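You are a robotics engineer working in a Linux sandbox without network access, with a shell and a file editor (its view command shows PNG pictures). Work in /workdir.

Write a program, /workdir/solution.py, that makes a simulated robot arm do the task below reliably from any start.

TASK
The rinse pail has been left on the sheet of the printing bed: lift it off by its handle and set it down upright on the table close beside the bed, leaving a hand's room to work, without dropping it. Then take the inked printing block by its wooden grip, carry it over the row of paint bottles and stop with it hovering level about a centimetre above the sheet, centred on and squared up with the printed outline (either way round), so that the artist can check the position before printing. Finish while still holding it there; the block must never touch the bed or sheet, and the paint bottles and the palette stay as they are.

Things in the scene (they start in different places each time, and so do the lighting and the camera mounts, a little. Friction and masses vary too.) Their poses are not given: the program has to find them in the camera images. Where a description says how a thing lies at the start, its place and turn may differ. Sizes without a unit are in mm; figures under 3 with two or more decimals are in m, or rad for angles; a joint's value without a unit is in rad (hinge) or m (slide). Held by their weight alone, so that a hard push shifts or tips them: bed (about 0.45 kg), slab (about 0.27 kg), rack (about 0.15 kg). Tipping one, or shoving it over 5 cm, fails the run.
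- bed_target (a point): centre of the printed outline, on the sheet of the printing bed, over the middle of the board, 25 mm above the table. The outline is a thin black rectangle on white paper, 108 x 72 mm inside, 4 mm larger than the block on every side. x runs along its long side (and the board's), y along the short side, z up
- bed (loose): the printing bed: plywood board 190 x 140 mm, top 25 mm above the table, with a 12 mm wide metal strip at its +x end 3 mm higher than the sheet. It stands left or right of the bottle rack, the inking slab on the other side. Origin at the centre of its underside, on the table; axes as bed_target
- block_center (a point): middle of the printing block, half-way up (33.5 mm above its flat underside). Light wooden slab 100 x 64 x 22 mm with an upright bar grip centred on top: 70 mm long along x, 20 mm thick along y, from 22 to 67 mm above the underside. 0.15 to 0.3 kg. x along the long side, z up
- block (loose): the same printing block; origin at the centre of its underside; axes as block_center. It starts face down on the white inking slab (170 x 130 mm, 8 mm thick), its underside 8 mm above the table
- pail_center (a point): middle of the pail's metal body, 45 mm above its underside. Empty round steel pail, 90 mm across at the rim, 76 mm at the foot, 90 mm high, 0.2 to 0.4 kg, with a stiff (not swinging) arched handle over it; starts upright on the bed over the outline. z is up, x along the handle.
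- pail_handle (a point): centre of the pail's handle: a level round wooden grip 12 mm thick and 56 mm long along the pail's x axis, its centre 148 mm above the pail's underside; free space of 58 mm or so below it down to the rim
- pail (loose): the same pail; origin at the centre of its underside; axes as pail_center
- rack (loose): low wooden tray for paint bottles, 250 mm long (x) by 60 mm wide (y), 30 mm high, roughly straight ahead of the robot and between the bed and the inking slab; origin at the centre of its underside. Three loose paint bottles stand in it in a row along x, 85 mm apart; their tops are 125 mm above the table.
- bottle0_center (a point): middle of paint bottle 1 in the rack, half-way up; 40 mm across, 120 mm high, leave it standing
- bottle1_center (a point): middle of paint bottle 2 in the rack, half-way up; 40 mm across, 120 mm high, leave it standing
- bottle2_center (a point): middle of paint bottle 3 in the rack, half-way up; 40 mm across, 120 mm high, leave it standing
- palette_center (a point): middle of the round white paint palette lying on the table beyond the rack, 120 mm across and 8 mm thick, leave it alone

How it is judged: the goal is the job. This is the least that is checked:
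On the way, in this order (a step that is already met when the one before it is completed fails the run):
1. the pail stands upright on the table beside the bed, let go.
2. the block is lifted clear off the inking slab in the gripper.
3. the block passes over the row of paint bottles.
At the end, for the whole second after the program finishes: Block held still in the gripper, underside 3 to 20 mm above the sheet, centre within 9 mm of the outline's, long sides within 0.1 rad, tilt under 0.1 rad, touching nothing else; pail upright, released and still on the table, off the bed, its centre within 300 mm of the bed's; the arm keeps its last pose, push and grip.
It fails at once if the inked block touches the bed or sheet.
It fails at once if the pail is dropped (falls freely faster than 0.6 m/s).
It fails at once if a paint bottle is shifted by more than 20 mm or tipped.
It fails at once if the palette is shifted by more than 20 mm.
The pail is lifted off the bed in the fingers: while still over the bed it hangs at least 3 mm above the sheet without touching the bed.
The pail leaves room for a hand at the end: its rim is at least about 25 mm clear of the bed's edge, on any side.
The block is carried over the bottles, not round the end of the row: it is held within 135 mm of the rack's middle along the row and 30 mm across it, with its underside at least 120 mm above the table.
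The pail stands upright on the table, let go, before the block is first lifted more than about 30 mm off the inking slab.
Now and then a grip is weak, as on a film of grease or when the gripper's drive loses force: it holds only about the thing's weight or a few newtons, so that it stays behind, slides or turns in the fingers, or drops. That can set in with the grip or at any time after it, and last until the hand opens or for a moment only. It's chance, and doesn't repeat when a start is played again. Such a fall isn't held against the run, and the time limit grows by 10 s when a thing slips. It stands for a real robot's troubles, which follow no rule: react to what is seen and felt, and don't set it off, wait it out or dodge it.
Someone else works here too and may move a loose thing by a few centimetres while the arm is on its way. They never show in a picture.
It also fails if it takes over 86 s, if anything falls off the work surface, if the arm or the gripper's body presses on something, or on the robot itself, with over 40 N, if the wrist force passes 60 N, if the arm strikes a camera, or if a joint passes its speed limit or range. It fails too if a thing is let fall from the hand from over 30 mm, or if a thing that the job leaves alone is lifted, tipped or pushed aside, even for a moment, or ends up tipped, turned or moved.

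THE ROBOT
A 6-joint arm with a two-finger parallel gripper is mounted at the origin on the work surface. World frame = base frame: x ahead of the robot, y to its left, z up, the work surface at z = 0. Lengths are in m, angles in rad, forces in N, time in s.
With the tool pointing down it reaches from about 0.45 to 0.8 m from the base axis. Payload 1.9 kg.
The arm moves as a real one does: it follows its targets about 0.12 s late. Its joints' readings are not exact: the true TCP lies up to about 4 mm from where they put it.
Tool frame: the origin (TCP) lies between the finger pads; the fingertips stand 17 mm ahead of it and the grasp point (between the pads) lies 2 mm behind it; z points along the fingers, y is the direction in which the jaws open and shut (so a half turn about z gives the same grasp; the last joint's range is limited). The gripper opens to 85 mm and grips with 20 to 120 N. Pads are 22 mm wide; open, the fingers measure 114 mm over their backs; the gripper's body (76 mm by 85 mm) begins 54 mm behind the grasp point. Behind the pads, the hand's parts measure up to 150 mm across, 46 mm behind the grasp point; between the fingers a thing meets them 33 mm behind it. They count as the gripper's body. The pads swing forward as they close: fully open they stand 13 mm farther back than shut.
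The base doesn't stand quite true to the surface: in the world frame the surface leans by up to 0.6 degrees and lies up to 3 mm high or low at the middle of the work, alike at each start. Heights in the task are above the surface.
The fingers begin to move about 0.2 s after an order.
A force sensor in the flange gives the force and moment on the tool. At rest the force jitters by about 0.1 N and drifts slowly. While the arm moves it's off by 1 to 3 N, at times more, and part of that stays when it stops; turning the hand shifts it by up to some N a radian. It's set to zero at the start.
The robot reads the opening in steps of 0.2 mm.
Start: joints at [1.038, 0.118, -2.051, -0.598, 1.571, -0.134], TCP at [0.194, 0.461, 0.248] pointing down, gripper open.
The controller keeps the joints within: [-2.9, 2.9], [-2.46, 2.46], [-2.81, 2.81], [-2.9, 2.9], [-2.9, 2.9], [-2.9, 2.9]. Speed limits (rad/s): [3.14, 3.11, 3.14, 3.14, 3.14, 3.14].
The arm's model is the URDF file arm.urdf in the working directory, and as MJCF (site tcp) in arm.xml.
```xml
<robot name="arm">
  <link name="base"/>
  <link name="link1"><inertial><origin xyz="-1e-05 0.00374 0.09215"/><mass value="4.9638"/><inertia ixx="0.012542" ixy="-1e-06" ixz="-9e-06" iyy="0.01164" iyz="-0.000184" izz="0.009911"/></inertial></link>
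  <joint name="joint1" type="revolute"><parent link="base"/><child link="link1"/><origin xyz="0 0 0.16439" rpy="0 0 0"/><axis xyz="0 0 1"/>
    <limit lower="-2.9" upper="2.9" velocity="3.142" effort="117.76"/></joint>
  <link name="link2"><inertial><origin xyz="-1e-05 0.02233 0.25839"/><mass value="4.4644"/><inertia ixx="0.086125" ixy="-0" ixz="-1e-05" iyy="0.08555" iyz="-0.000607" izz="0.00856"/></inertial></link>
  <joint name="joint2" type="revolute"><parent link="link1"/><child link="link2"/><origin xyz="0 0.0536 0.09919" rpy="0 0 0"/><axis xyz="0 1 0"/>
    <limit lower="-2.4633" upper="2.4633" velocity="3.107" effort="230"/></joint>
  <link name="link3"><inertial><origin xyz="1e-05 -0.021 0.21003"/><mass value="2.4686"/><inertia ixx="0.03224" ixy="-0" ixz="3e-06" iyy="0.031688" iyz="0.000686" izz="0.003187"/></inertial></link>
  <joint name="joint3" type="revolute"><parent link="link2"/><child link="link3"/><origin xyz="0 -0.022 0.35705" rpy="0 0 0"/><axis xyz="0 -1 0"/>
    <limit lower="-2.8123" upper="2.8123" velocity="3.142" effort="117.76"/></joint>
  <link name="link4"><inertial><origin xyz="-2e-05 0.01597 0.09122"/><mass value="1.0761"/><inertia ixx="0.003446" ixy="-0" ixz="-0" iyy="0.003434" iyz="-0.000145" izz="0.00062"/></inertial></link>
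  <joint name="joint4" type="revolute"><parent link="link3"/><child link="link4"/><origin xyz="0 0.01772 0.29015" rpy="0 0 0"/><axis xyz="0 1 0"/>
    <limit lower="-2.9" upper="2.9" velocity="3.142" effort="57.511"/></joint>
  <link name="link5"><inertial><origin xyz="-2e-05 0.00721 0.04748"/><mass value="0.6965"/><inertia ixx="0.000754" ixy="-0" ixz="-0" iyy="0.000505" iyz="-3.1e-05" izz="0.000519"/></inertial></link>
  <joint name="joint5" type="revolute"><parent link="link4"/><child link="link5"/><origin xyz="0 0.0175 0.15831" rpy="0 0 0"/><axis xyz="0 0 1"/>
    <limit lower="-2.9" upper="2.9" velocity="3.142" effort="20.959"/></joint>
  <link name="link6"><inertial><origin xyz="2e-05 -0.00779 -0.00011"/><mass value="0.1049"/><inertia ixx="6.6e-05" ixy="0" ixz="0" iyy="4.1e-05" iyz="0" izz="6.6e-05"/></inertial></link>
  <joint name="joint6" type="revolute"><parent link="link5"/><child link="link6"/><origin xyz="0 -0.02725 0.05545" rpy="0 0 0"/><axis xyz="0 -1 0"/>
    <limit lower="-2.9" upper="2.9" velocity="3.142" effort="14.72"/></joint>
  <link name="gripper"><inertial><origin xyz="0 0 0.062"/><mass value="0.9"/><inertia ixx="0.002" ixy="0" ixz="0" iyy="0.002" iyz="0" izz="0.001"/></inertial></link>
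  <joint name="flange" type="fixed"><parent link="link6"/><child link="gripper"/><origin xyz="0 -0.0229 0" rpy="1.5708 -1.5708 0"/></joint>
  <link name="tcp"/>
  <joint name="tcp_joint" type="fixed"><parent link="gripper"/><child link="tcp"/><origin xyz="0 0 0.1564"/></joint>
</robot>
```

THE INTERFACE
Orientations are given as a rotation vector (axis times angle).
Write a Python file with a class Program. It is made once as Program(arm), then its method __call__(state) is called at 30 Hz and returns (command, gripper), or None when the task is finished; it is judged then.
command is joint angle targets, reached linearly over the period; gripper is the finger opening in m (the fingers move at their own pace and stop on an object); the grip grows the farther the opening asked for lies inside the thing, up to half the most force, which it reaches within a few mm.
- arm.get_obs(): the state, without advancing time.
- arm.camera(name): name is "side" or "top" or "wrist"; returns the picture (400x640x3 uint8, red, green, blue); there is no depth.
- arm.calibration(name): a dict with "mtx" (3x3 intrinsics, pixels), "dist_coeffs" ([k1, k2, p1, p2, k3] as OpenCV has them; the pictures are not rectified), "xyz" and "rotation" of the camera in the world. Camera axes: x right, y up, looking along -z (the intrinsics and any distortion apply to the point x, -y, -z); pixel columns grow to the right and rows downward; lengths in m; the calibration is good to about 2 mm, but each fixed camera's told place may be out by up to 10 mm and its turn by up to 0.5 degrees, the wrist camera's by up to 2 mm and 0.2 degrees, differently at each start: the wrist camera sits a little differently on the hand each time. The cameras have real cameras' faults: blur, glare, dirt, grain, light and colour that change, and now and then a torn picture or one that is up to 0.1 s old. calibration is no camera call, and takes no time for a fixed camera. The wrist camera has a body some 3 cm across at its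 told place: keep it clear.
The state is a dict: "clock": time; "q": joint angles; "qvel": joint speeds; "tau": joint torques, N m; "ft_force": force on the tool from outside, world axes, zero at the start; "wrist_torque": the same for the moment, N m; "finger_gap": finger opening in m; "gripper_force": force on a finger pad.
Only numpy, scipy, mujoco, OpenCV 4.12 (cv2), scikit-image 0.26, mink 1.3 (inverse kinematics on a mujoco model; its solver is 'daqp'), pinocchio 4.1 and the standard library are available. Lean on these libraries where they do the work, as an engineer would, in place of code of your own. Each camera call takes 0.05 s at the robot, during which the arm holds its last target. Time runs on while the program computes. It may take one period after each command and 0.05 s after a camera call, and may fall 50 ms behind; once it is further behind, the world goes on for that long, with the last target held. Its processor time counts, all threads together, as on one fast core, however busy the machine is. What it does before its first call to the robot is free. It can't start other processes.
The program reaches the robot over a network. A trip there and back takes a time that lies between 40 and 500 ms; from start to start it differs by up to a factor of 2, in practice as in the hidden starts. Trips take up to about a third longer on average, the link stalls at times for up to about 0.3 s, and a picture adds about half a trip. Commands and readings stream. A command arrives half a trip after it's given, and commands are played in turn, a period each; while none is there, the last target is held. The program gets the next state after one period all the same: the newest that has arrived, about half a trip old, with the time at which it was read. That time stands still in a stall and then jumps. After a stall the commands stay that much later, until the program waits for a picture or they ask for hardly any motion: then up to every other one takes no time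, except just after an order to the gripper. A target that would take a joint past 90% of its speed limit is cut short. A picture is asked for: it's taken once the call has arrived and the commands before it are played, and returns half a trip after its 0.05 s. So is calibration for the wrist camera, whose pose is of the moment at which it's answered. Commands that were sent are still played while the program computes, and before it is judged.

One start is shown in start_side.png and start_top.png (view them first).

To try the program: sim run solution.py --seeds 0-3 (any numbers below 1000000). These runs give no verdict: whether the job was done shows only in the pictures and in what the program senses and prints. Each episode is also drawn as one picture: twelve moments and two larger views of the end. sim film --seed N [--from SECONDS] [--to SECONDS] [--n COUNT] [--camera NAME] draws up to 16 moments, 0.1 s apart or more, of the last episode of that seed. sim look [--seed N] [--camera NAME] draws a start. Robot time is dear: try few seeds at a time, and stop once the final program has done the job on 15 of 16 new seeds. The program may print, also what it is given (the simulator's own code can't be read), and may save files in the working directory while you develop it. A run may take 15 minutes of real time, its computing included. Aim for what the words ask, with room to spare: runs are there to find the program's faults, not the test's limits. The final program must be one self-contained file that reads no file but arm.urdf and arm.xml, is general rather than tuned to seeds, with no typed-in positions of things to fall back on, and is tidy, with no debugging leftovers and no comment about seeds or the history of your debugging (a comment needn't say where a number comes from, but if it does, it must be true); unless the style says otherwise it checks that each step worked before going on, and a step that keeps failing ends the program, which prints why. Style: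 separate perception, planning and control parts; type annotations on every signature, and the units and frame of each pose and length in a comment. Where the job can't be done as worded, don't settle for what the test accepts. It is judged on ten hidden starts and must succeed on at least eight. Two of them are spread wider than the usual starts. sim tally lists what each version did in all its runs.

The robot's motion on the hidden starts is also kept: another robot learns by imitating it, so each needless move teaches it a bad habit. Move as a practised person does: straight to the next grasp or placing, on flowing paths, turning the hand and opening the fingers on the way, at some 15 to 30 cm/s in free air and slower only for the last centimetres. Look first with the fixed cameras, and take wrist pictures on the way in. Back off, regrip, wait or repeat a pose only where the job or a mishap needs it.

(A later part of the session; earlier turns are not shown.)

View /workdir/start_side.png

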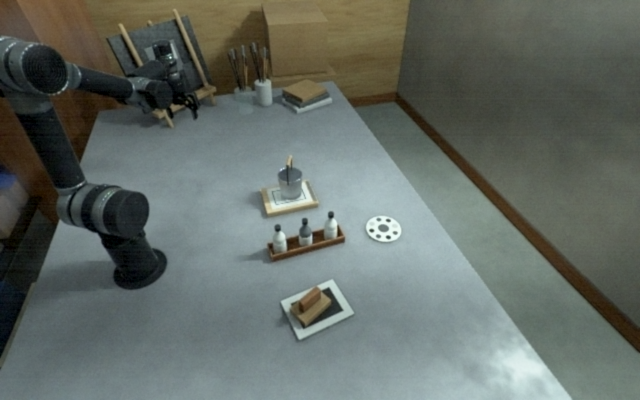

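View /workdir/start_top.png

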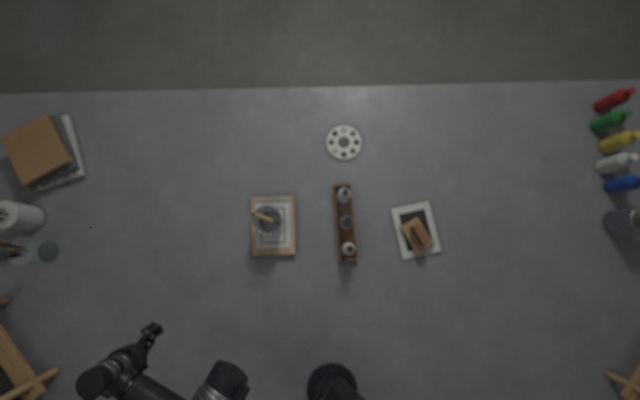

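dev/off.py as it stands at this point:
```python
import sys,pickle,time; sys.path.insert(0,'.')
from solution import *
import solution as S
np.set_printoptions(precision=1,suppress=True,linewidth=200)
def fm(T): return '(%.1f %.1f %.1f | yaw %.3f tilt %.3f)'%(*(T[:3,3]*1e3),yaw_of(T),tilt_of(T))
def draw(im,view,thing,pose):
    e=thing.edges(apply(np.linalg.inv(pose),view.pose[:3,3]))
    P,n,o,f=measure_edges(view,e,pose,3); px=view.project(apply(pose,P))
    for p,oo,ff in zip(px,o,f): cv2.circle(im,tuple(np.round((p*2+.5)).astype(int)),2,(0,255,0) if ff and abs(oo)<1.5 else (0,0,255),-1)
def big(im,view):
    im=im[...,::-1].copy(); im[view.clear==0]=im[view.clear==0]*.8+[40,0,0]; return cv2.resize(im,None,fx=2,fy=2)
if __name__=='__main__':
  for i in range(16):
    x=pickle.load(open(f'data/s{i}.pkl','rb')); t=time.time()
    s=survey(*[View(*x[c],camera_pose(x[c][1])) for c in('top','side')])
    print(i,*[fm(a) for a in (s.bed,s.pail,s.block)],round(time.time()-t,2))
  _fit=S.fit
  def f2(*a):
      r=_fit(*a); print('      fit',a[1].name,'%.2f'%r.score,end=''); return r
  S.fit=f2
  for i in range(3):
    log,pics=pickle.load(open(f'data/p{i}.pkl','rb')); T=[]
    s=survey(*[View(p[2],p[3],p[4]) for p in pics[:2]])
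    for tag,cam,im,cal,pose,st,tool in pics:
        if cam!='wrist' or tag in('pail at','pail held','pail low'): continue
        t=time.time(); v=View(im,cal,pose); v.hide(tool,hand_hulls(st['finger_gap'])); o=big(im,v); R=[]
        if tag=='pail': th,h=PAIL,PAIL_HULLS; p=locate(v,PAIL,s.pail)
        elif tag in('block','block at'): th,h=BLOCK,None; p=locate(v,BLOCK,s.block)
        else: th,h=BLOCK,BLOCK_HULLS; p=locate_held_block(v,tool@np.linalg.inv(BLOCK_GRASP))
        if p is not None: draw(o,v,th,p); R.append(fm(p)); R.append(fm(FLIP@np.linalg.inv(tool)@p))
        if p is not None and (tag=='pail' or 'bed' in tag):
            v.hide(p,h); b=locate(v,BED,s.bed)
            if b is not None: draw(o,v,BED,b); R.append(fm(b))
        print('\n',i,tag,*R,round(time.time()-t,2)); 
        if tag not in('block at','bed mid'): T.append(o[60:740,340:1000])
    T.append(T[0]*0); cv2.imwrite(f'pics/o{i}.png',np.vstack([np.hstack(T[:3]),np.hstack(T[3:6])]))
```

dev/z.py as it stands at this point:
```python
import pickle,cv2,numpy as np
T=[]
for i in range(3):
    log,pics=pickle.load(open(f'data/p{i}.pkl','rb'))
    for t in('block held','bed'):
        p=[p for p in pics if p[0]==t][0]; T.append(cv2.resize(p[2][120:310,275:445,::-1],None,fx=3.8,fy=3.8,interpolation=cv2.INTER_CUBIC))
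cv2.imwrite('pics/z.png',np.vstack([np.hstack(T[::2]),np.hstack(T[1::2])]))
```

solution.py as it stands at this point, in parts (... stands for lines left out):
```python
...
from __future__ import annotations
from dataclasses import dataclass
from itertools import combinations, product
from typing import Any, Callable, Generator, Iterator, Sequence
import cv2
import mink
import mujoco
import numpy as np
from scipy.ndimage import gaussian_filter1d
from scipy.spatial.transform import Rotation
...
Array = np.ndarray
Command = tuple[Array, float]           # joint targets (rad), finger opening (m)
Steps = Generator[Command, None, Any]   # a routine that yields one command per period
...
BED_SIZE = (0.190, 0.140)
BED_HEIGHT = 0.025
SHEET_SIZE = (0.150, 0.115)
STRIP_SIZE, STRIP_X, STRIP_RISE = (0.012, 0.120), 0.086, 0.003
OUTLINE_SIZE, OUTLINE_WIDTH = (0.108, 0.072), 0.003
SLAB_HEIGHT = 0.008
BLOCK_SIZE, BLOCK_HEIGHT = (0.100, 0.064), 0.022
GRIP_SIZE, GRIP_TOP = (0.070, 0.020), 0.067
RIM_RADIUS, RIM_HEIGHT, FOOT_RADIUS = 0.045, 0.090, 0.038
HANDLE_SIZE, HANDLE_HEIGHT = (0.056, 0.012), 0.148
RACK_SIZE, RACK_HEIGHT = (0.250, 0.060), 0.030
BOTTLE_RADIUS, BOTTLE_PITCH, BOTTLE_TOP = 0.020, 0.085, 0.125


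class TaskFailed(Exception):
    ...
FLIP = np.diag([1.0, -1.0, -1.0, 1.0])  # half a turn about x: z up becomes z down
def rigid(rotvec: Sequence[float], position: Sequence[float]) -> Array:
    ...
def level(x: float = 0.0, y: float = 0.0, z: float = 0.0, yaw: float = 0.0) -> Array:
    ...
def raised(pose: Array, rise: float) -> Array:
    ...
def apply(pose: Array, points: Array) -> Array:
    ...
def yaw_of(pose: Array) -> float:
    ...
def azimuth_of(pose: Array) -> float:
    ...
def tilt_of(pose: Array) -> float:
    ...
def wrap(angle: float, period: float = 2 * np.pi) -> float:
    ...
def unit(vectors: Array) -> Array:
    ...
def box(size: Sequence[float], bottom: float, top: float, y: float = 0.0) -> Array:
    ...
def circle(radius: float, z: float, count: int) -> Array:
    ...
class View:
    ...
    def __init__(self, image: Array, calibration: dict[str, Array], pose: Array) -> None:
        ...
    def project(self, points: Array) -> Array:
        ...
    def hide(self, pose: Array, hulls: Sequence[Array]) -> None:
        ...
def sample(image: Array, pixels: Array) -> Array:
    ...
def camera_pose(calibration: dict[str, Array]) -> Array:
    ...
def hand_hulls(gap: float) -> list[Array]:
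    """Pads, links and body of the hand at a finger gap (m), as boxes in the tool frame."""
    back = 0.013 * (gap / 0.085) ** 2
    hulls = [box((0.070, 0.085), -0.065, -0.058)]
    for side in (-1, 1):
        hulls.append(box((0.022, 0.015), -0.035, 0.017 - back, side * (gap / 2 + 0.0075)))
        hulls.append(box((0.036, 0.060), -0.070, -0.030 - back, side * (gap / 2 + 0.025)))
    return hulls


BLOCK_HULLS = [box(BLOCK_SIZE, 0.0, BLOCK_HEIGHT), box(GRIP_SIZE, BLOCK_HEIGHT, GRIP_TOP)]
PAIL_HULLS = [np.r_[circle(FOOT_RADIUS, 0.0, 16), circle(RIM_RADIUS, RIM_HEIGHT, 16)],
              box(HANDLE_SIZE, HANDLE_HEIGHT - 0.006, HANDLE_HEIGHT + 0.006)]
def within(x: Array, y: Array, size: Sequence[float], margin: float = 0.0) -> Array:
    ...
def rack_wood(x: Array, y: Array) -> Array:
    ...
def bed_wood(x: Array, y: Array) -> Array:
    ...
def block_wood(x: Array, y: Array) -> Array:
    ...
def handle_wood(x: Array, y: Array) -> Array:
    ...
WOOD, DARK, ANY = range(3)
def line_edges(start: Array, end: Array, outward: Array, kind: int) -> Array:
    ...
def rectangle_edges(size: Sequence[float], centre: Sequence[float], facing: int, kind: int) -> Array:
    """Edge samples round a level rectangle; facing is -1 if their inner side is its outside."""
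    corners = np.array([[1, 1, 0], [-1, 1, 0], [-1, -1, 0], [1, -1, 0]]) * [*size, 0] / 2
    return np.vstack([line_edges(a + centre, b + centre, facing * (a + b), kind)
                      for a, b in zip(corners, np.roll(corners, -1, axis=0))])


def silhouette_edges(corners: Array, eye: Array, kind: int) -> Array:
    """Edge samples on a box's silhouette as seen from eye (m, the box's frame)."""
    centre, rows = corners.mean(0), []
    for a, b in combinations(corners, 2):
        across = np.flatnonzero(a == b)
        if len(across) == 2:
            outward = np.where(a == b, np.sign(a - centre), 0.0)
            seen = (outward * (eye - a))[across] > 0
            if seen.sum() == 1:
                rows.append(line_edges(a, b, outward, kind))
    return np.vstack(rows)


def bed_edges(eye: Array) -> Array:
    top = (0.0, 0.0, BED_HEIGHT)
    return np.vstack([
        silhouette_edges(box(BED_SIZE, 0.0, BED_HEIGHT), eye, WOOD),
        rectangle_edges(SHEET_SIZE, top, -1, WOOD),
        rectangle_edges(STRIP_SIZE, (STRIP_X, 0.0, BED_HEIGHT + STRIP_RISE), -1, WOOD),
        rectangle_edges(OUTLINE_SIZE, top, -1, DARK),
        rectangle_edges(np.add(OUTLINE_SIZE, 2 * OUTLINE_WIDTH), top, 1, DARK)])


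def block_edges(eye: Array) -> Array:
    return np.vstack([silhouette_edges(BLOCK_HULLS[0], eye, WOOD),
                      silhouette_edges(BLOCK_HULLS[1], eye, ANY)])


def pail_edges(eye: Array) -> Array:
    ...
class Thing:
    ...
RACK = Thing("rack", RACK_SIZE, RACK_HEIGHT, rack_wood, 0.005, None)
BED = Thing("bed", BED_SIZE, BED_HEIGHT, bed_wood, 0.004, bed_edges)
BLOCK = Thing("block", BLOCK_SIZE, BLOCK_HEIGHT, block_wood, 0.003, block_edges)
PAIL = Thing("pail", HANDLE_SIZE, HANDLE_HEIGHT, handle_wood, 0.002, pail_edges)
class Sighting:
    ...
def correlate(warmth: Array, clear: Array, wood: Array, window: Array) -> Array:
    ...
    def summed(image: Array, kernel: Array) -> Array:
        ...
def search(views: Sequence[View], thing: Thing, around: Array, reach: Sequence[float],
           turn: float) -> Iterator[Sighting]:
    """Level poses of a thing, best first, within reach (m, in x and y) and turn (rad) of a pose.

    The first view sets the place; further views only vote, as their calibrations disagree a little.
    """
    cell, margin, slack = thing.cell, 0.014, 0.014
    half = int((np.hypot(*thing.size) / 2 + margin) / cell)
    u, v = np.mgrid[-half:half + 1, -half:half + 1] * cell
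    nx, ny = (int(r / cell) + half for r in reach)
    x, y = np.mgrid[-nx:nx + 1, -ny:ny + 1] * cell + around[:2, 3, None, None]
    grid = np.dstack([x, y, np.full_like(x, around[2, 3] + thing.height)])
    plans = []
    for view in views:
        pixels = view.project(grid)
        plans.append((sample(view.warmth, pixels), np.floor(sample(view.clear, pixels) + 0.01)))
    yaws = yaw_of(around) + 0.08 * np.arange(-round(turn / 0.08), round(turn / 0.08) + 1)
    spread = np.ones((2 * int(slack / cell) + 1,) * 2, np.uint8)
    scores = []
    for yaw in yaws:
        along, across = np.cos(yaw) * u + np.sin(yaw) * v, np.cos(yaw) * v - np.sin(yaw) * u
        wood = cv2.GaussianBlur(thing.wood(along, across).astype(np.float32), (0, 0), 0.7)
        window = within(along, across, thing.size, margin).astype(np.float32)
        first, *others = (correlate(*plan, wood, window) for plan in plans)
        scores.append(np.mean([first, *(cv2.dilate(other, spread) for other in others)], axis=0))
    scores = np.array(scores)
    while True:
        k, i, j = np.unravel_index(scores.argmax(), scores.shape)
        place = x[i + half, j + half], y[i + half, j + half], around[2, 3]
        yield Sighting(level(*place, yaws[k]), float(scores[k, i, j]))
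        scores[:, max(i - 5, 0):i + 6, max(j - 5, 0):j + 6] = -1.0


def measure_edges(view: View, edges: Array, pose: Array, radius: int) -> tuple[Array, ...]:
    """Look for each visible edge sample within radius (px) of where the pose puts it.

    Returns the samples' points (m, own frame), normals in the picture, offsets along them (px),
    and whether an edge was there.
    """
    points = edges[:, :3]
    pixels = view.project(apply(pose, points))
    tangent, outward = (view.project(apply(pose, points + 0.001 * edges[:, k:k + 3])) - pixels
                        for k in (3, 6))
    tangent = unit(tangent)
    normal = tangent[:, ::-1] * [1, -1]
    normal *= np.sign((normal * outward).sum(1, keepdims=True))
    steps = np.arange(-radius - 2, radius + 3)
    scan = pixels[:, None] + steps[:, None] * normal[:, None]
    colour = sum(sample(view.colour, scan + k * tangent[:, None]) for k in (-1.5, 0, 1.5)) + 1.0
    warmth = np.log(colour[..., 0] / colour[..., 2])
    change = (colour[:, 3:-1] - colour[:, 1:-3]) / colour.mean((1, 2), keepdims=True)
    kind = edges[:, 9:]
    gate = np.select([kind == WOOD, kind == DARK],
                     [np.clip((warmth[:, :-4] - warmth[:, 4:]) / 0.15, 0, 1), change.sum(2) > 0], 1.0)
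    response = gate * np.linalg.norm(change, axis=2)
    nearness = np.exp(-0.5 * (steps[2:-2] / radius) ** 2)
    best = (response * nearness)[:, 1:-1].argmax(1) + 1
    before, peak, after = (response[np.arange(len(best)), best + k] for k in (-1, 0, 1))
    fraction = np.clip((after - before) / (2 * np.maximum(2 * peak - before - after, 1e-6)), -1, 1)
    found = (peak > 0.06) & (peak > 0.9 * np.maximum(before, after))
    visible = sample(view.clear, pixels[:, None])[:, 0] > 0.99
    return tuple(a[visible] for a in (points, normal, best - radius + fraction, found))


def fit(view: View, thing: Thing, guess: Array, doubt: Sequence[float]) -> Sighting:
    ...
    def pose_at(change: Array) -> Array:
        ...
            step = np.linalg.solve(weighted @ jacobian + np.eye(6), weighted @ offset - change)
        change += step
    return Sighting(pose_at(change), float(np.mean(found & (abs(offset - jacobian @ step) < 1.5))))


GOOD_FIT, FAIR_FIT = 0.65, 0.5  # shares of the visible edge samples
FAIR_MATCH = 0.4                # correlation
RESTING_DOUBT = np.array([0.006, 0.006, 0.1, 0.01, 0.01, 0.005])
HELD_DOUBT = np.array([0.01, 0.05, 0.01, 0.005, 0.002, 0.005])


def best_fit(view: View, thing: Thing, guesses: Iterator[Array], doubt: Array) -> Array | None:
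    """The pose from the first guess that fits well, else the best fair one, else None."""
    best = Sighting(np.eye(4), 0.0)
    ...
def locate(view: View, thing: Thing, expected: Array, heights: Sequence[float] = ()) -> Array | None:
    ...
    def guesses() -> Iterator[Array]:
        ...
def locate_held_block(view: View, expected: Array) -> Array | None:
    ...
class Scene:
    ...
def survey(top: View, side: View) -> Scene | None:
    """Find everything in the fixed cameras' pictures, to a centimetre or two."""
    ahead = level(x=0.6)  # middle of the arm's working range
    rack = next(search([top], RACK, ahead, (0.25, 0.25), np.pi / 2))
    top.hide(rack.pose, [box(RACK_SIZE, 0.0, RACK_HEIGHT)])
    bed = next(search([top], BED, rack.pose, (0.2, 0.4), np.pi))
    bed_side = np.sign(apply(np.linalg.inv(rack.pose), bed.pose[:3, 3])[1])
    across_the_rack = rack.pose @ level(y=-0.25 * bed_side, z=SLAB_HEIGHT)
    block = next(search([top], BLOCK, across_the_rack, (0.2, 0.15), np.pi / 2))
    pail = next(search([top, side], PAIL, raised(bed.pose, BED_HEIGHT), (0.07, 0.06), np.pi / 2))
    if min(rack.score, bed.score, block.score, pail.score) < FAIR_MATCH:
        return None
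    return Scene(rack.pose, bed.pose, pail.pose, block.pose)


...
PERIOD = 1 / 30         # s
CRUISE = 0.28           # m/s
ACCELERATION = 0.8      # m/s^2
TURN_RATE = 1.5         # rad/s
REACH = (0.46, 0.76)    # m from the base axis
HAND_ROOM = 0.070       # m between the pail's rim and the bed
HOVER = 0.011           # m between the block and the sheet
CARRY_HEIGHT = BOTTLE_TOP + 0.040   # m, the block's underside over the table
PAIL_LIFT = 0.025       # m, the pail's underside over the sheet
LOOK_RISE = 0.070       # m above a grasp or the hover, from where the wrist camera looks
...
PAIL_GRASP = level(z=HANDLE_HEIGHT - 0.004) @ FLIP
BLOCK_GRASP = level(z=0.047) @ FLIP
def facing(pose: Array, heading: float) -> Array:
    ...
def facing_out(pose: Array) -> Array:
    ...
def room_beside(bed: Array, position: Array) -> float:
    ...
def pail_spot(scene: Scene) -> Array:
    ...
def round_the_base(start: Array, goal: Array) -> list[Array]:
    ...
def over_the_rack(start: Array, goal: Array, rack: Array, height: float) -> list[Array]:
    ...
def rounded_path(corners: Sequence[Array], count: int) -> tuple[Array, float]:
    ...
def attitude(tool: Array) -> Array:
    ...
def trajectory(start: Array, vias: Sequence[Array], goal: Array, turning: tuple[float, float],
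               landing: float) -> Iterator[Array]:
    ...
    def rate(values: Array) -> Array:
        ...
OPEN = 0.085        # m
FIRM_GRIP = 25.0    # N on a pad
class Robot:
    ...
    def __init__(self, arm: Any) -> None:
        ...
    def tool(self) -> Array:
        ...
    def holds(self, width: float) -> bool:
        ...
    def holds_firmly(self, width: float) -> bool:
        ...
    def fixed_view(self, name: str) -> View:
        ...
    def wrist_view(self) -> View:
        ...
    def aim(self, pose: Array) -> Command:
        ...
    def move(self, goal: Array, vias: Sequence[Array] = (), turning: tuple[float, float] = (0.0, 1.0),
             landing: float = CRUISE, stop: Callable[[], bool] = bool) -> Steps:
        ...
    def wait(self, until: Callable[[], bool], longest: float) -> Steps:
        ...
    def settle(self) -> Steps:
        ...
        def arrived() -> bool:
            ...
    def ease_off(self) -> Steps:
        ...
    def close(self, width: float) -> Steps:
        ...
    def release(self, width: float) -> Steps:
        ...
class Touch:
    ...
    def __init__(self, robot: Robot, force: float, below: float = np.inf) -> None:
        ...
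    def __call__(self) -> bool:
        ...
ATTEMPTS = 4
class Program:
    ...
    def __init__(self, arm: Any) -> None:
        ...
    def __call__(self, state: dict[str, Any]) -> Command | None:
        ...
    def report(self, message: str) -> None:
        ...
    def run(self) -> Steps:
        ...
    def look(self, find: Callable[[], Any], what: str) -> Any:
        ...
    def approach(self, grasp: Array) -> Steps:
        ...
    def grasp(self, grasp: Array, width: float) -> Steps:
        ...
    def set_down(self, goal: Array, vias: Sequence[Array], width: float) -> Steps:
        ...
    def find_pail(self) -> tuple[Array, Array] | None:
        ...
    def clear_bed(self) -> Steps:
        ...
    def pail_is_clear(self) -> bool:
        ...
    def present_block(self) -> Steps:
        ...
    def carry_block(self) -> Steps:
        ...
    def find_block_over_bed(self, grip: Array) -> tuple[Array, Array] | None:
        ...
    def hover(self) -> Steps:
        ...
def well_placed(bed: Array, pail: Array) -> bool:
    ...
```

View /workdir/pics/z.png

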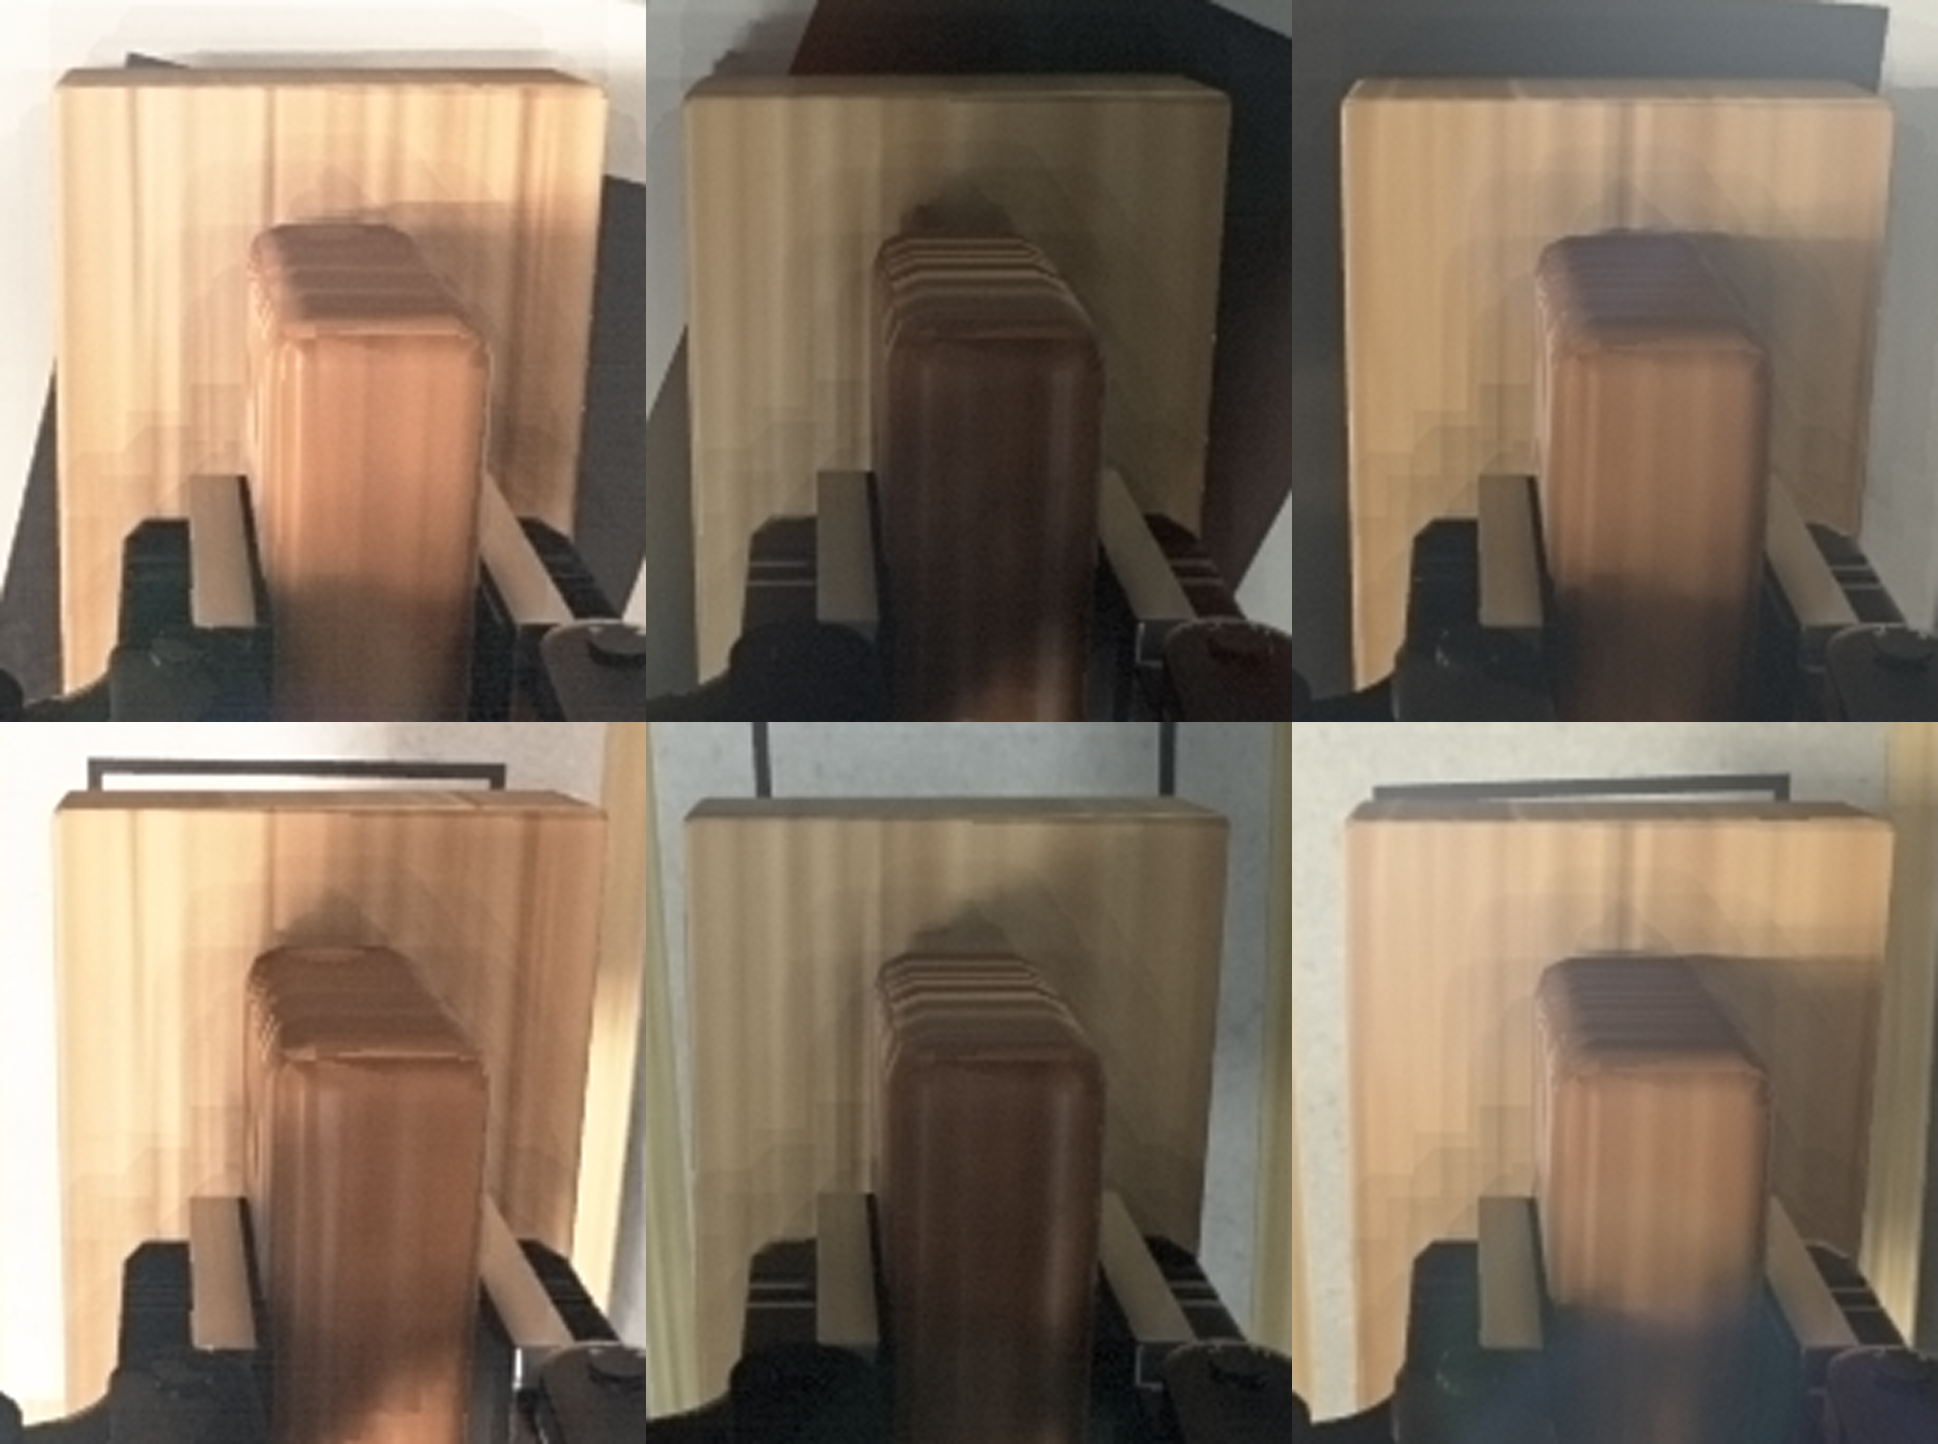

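```bash
cd /workdir; python - <<'E'
s=open('solution.py').read()
def rep(a,b):
    global s
    assert s.count(a)==1,a
    s=s.replace(a,b)
rep('''    hulls = [box((0.070, 0.085), -0.065, -0.058)]
    for side in (-1, 1):
        hulls.append(box((0.022, 0.015), -0.035, 0.017 - back, side * (gap / 2 + 0.0075)))
        hulls.append(box((0.036, 0.060), -0.070, -0.030 - back, side * (gap / 2 + 0.025)))
''','''    hulls = [box((0.028, 0.085), -0.070, -0.066)]
    for side in (-1, 1):
        hulls.append(box((0.022, 0.008), -0.022, 0.017 - back, side * (gap / 2 + 0.004)))
        hulls.append(box((0.026, 0.016), -0.030, -0.008 - back, side * (gap / 2 + 0.008)))
        hulls.append(box((0.026, 0.060), -0.070, -0.034, side * (gap / 2 + 0.022)))
''')
a=s.index('def silhouette_edges'); b=s.index('def bed_edges')
s=s[:a]+'''def silhouette_edges(corners: Array, rounding: float, eye: Array, kind: int) -> Array:
    """Edge samples on the silhouette of a box with rounded edges (m) as seen from eye (m, its frame)."""
    centre, rows = corners.mean(0), []
    for a, b in combinations(corners - rounding * np.sign(corners - centre), 2):
        across = np.flatnonzero(a == b)
        if len(across) == 2:
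            diagonal = np.where(a == b, np.sign(a - centre), 0.0)
            faces_seen = (diagonal * (eye - a))[across] > 0
            if faces_seen.sum() == 1:
                outward = unit(np.cross(b - a, eye - a))
                outward *= np.sign(outward @ diagonal)
                rows.append(line_edges(a + rounding * outward, b + rounding * outward, outward, kind))
    return np.vstack(rows)


'''+s[b:]
rep("BED_HEIGHT), eye, WOOD)","BED_HEIGHT), SLAB_ROUNDING, eye, WOOD)")
rep('''    return np.vstack([silhouette_edges(BLOCK_HULLS[0], eye, WOOD),
                      silhouette_edges(BLOCK_HULLS[1], eye, ANY)])''','''    return np.vstack([silhouette_edges(BLOCK_HULLS[0], SLAB_ROUNDING, eye, WOOD),
                      silhouette_edges(BLOCK_HULLS[1], GRIP_ROUNDING, eye, ANY)])''')
rep("RIM_RADIUS, RIM_HEIGHT, FOOT","SLAB_ROUNDING, GRIP_ROUNDING = 0.001, 0.004\nRIM_RADIUS, RIM_HEIGHT, FOOT")
rep('''    tangent = unit(tangent)
    normal''','''    length = np.linalg.norm(tangent, axis=1)
    tangent = unit(tangent)
    normal''')
rep('''    visible = sample(view.clear, pixels[:, None])[:, 0] > 0.99
''','''    visible = (sample(view.clear, pixels[:, None])[:, 0] > 0.99) & (length > 0.25 * length.max())
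''')
rep('''    x, y = np.mgrid[-nx:nx + 1, -ny:ny + 1] * cell + around[:2, 3, None, None]
    grid = np.dstack([x, y, np.full_like(x, around[2, 3] + thing.height)])
''','''    x, y = np.mgrid[-nx:nx + 1, -ny:ny + 1] * cell
    grid = apply(around, np.dstack([x, y, np.full_like(x, thing.height)]))
''')
rep("yaws = yaw_of(around) + 0.08","yaws = 0.08")
rep('''        place = x[i + half, j + half], y[i + half, j + half], around[2, 3]
        yield Sighting(level(*place, yaws[k]), float(scores[k, i, j]))
''','''        pose = around @ level(x[i + half, j + half], y[i + half, j + half], 0.0, yaws[k])
        yield Sighting(pose, float(scores[k, i, j]))
''')
rep("within reach (m, in x and y) and turn (rad) of a pose.","within reach (m, along its x and y) and turn (rad) of a level pose.")
rep("(0.07, 0.06), np.pi / 2))","(0.055, 0.035), np.pi / 2))")
rep("0.01, 0.01, 0.005])","0.01, 0.01, 0.008])")
open('solution.py','w').write(s)
E
OMP_NUM_THREADS=1 python dev/off.py
cat > dev/cal.py <<'E'
import sys,pickle; sys.path.insert(0,'.')
import solution as S; from solution import *
np.set_printoptions(precision=3,suppress=True,linewidth=200)
V=[]
for i in range(3):
    for tag,cam,im,cal,pose,st,tool in pickle.load(open(f'data/p{i}.pkl','rb'))[1]:
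        if tag=='block held' or 'bed' in tag:
            v=View(im,cal,pose); v.hide(tool,hand_hulls(st['finger_gap'])); V.append((v,tool))
for r1 in(0,.001,.002):
  for r2 in(.002,.003,.004,.005,.006):
    S.SLAB_ROUNDING,S.GRIP_ROUNDING=r1,r2; R=[]
    for v,tool in V:
        f=fit(v,BLOCK,tool@FLIP@level(z=-.053),HELD_DOUBT); T=FLIP@np.linalg.inv(tool)@f.pose; R.append([f.score,T[0,2],*T[:3,3]*1e3])
    R=np.array(R); print(r1,r2,R.mean(0),R.reshape(3,4,5).std(1).mean(0))
E
python dev/cal.py
```

View /workdir/pics/o0.png

```text
0 (572.2 182.2 0.0 | yaw -0.320 tilt 0.000) (562.1 183.5 25.0 | yaw -1.600 tilt 0.000) (599.2 -246.6 8.0 | yaw 0.320 tilt 0.000) 0.42
1 (514.4 -227.5 0.0 | yaw 0.240 tilt 0.000) (516.7 -237.3 25.0 | yaw 0.400 tilt 0.000) (528.0 253.1 8.0 | yaw 0.320 tilt 0.000) 0.41
2 (543.3 315.5 0.0 | yaw -0.240 tilt 0.000) (531.3 308.1 25.0 | yaw -0.400 tilt 0.000) (570.9 -142.2 8.0 | yaw -0.240 tilt 0.000) 0.4
3 (555.1 -186.5 0.0 | yaw 0.080 tilt 0.000) (545.3 -189.3 25.0 | yaw 1.280 tilt 0.000) (554.5 268.4 8.0 | yaw 0.000 tilt 0.000) 0.4
4 (611.6 228.7 0.0 | yaw -0.240 tilt 0.000) (603.4 236.9 25.0 | yaw -1.600 tilt 0.000) (582.9 -226.0 8.0 | yaw -0.240 tilt 0.000) 0.4
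5 (449.0 -315.0 0.0 | yaw -0.160 tilt 0.000) (415.8 -319.8 25.0 | yaw -0.080 tilt 0.000) (515.0 169.0 8.0 | yaw -0.400 tilt 0.000) 0.4
6 (480.0 318.9 0.0 | yaw -0.080 tilt 0.000) (491.4 311.9 25.0 | yaw -0.160 tilt 0.000) (509.1 -145.3 8.0 | yaw -0.400 tilt 0.000) 0.39
7 (462.1 -128.3 0.0 | yaw -0.160 tilt 0.000) (466.3 -114.8 25.0 | yaw -0.320 tilt 0.000) (475.8 343.1 8.0 | yaw 0.240 tilt 0.000) 0.39
8 (572.5 329.2 0.0 | yaw 0.160 tilt 0.000) (583.4 337.0 25.0 | yaw -0.640 tilt 0.000) (617.7 -159.8 8.0 | yaw -0.240 tilt 0.000) 0.38
9 (530.6 -180.9 0.0 | yaw 0.160 tilt 0.000) (537.9 -175.7 25.0 | yaw 0.240 tilt 0.000) (566.7 256.6 8.0 | yaw 0.000 tilt 0.000) 0.38
10 (514.1 197.6 0.0 | yaw -0.240 tilt 0.000) (476.3 194.5 25.0 | yaw -0.160 tilt 0.000) (493.3 -262.2 8.0 | yaw 0.320 tilt 0.000) 0.38
11 (415.5 323.3 0.0 | yaw -0.240 tilt 0.000) (392.1 329.0 25.0 | yaw -1.040 tilt 0.000) (424.4 -126.4 8.0 | yaw -0.080 tilt 0.000) 0.38
12 (623.0 -316.5 0.0 | yaw -0.160 tilt 0.000) (612.2 -320.8 25.0 | yaw 0.240 tilt 0.000) (625.5 153.2 8.0 | yaw -0.480 tilt 0.000) 0.38
13 (467.8 -307.0 0.0 | yaw -0.160 tilt 0.000) (460.9 -311.9 25.0 | yaw -0.480 tilt 0.000) (547.4 148.1 8.0 | yaw -0.080 tilt 0.000) 0.38
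14 (462.0 -143.0 0.0 | yaw 0.240 tilt 0.000) (480.5 -134.4 25.0 | yaw -0.080 tilt 0.000) (480.0 310.0 8.0 | yaw 0.320 tilt 0.000) 0.38
15 (477.5 137.6 0.0 | yaw -0.240 tilt 0.000) (463.0 128.8 25.0 | yaw 1.360 tilt 0.000) (488.3 -340.8 8.0 | yaw -0.080 tilt 0.000) 0.39
      fit pail 0.82      fit bed 0.92
 0 pail (553.1 179.4 12.5 | yaw -1.543 tilt 0.001) (-8.3 8.5 -233.0 | yaw -3.072 tilt 0.002) (561.9 181.3 -5.2 | yaw -0.282 tilt 0.000) 0.05
      fit block 0.78
 0 block (593.7 -248.7 4.7 | yaw 0.394 tilt 0.002) (-3.3 -0.0 -131.6 | yaw 0.065 tilt 0.003) 0.04
      fit block 0.69
 0 block at (594.5 -248.4 5.7 | yaw 0.398 tilt 0.002) (0.4 -0.5 -50.3 | yaw 0.008 tilt 0.002) 0.04
      fit block 0.80
 0 block held (595.3 -249.8 3.3 | yaw 0.387 tilt 0.032) (0.4 -2.0 -52.9 | yaw -0.003 tilt 0.031) 0.01
      fit block 0.88      fit bed 0.77
 0 bed (570.2 182.7 99.4 | yaw -0.270 tilt 0.015) (0.1 -1.8 -52.0 | yaw 0.002 tilt 0.014) (560.3 180.8 -5.8 | yaw -0.280 tilt 0.001) 0.05
      fit block 0.86      fit bed 0.80
 0 bed mid (572.2 182.3 66.7 | yaw -0.271 tilt 0.049) (3.3 -1.8 -52.4 | yaw -0.001 tilt 0.050) (560.6 180.4 -5.6 | yaw -0.282 tilt 0.001) 0.05
      fit block 0.84      fit bed 0.86
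 0 bed low (570.9 182.8 37.7 | yaw -0.271 tilt 0.033) (1.5 -1.9 -50.1 | yaw 0.000 tilt 0.033) (560.6 180.4 -5.4 | yaw -0.281 tilt 0.001) 0.05
      fit pail 0.79      fit bed 1.00
 1 pail (522.2 -249.2 12.6 | yaw 0.346 tilt 0.005) (-0.1 -16.3 -233.0 | yaw 0.017 tilt 0.004) (521.9 -242.1 -4.7 | yaw 0.277 tilt 0.001) 0.05
      fit block 0.73
 1 block (533.9 243.9 2.1 | yaw 0.360 tilt 0.003) (2.2 -8.9 -134.2 | yaw 0.032 tilt 0.004) 0.04
      fit block 0.83
 1 block at (534.5 243.6 2.7 | yaw 0.363 tilt 0.005) (-0.9 -1.1 -53.3 | yaw 0.014 tilt 0.005) 0.04
      fit block 0.88
 1 block held (534.4 244.9 4.1 | yaw 0.353 tilt 0.008) (-0.9 0.2 -52.2 | yaw 0.004 tilt 0.007) 0.01
      fit block 0.87      fit bed 1.00
 1 bed (513.9 -231.2 95.8 | yaw 0.232 tilt 0.018) (-1.1 -0.3 -55.2 | yaw 0.004 tilt 0.018) (522.4 -242.2 -5.3 | yaw 0.278 tilt 0.001) 0.05
      fit block 0.76      fit bed 0.98
 1 bed mid (513.7 -231.2 66.3 | yaw 0.230 tilt 0.026) (-0.9 -0.7 -53.0 | yaw 0.002 tilt 0.027) (522.5 -242.2 -4.8 | yaw 0.277 tilt 0.001) 0.05
      fit block 0.85      fit bed 0.92
 1 bed low (511.6 -231.5 32.9 | yaw 0.230 tilt 0.034) (-3.7 -0.6 -55.2 | yaw 0.000 tilt 0.034) (522.6 -242.4 -4.4 | yaw 0.278 tilt 0.005) 0.05
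      fit pail 0.75      fit bed 0.84
 2 pail (514.4 304.3 11.2 | yaw -0.424 tilt 0.005) (-13.8 -10.6 -234.5 | yaw -0.053 tilt 0.006) (531.1 309.9 -7.5 | yaw -0.240 tilt 0.002) 0.05
      fit block 0.76
 2 block (559.2 -147.7 4.3 | yaw -0.183 tilt 0.002) (-12.8 -5.2 -132.0 | yaw -0.013 tilt 0.004) 0.04
      fit block 0.82
 2 block at (560.6 -147.6 3.9 | yaw -0.180 tilt 0.003) (-1.2 -0.7 -52.1 | yaw 0.010 tilt 0.003) 0.04
      fit block 0.84
 2 block held (560.5 -148.1 4.8 | yaw -0.191 tilt 0.022) (-1.5 -1.3 -51.4 | yaw -0.000 tilt 0.023) 0.01
      fit block 0.90      fit bed 0.85
 2 bed (543.6 313.3 97.1 | yaw -0.272 tilt 0.014) (-1.5 -1.8 -54.0 | yaw -0.000 tilt 0.013) (531.3 310.7 -7.2 | yaw -0.240 tilt 0.002) 0.05
      fit block 0.83      fit bed 0.77
 2 bed mid (543.0 313.4 64.3 | yaw -0.274 tilt 0.022) (-1.0 -1.8 -54.5 | yaw -0.003 tilt 0.023) (531.7 310.4 -7.1 | yaw -0.240 tilt 0.002) 0.06
      fit block 0.79      fit bed 0.78
 2 bed low (540.7 313.7 36.2 | yaw -0.267 tilt 0.014) (-3.5 -2.2 -51.2 | yaw 0.004 tilt 0.013) (531.6 310.4 -6.5 | yaw -0.240 tilt 0.001) 0.05
0 0.002 [  0.8    -0.034  -0.833  -1.422 -54.582] [0.053 0.015 0.948 0.317 1.533]
0 0.003 [  0.83   -0.025  -0.755  -1.423 -54.406] [0.04  0.016 0.775 0.302 1.546]
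0 0.004 [  0.847  -0.01   -0.978  -1.407 -54.041] [0.03  0.019 1.1   0.309 1.476]
0 0.005 [  0.869   0.     -0.818  -1.385 -53.865] [0.024 0.014 0.793 0.303 1.482]
0 0.006 [  0.867   0.011  -0.83   -1.36  -53.598] [0.044 0.013 0.804 0.294 1.401]
0.001 0.002 [  0.792  -0.038  -0.499  -1.415 -53.831] [0.046 0.015 0.811 0.316 1.486]
0.001 0.003 [  0.817  -0.026  -0.64   -1.412 -53.585] [0.052 0.017 0.962 0.32  1.489]
0.001 0.004 [  0.836  -0.014  -0.698  -1.412 -53.319] [0.041 0.017 0.992 0.307 1.471]
0.001 0.005 [  0.86   -0.004  -0.602  -1.393 -53.073] [0.024 0.015 0.797 0.317 1.501]
0.001 0.006 [  0.878   0.009  -0.633  -1.37  -52.84 ] [0.041 0.014 0.813 0.309 1.455]
0.002 0.002 [  0.796  -0.039  -0.413  -1.427 -53.034] [0.045 0.016 1.054 0.333 1.411]
0.002 0.003 [  0.821  -0.033  -0.291  -1.418 -52.836] [0.049 0.015 0.768 0.322 1.495]
0.002 0.004 [  0.848  -0.022  -0.331  -1.414 -52.595] [0.037 0.014 0.778 0.315 1.509]
0.002 0.005 [  0.857  -0.009  -0.399  -1.4   -52.354] [0.021 0.014 0.799 0.308 1.457]
0.002 0.006 [  0.872   0.004  -0.441  -1.38  -52.071] [0.041 0.014 0.805 0.298 1.395]
```

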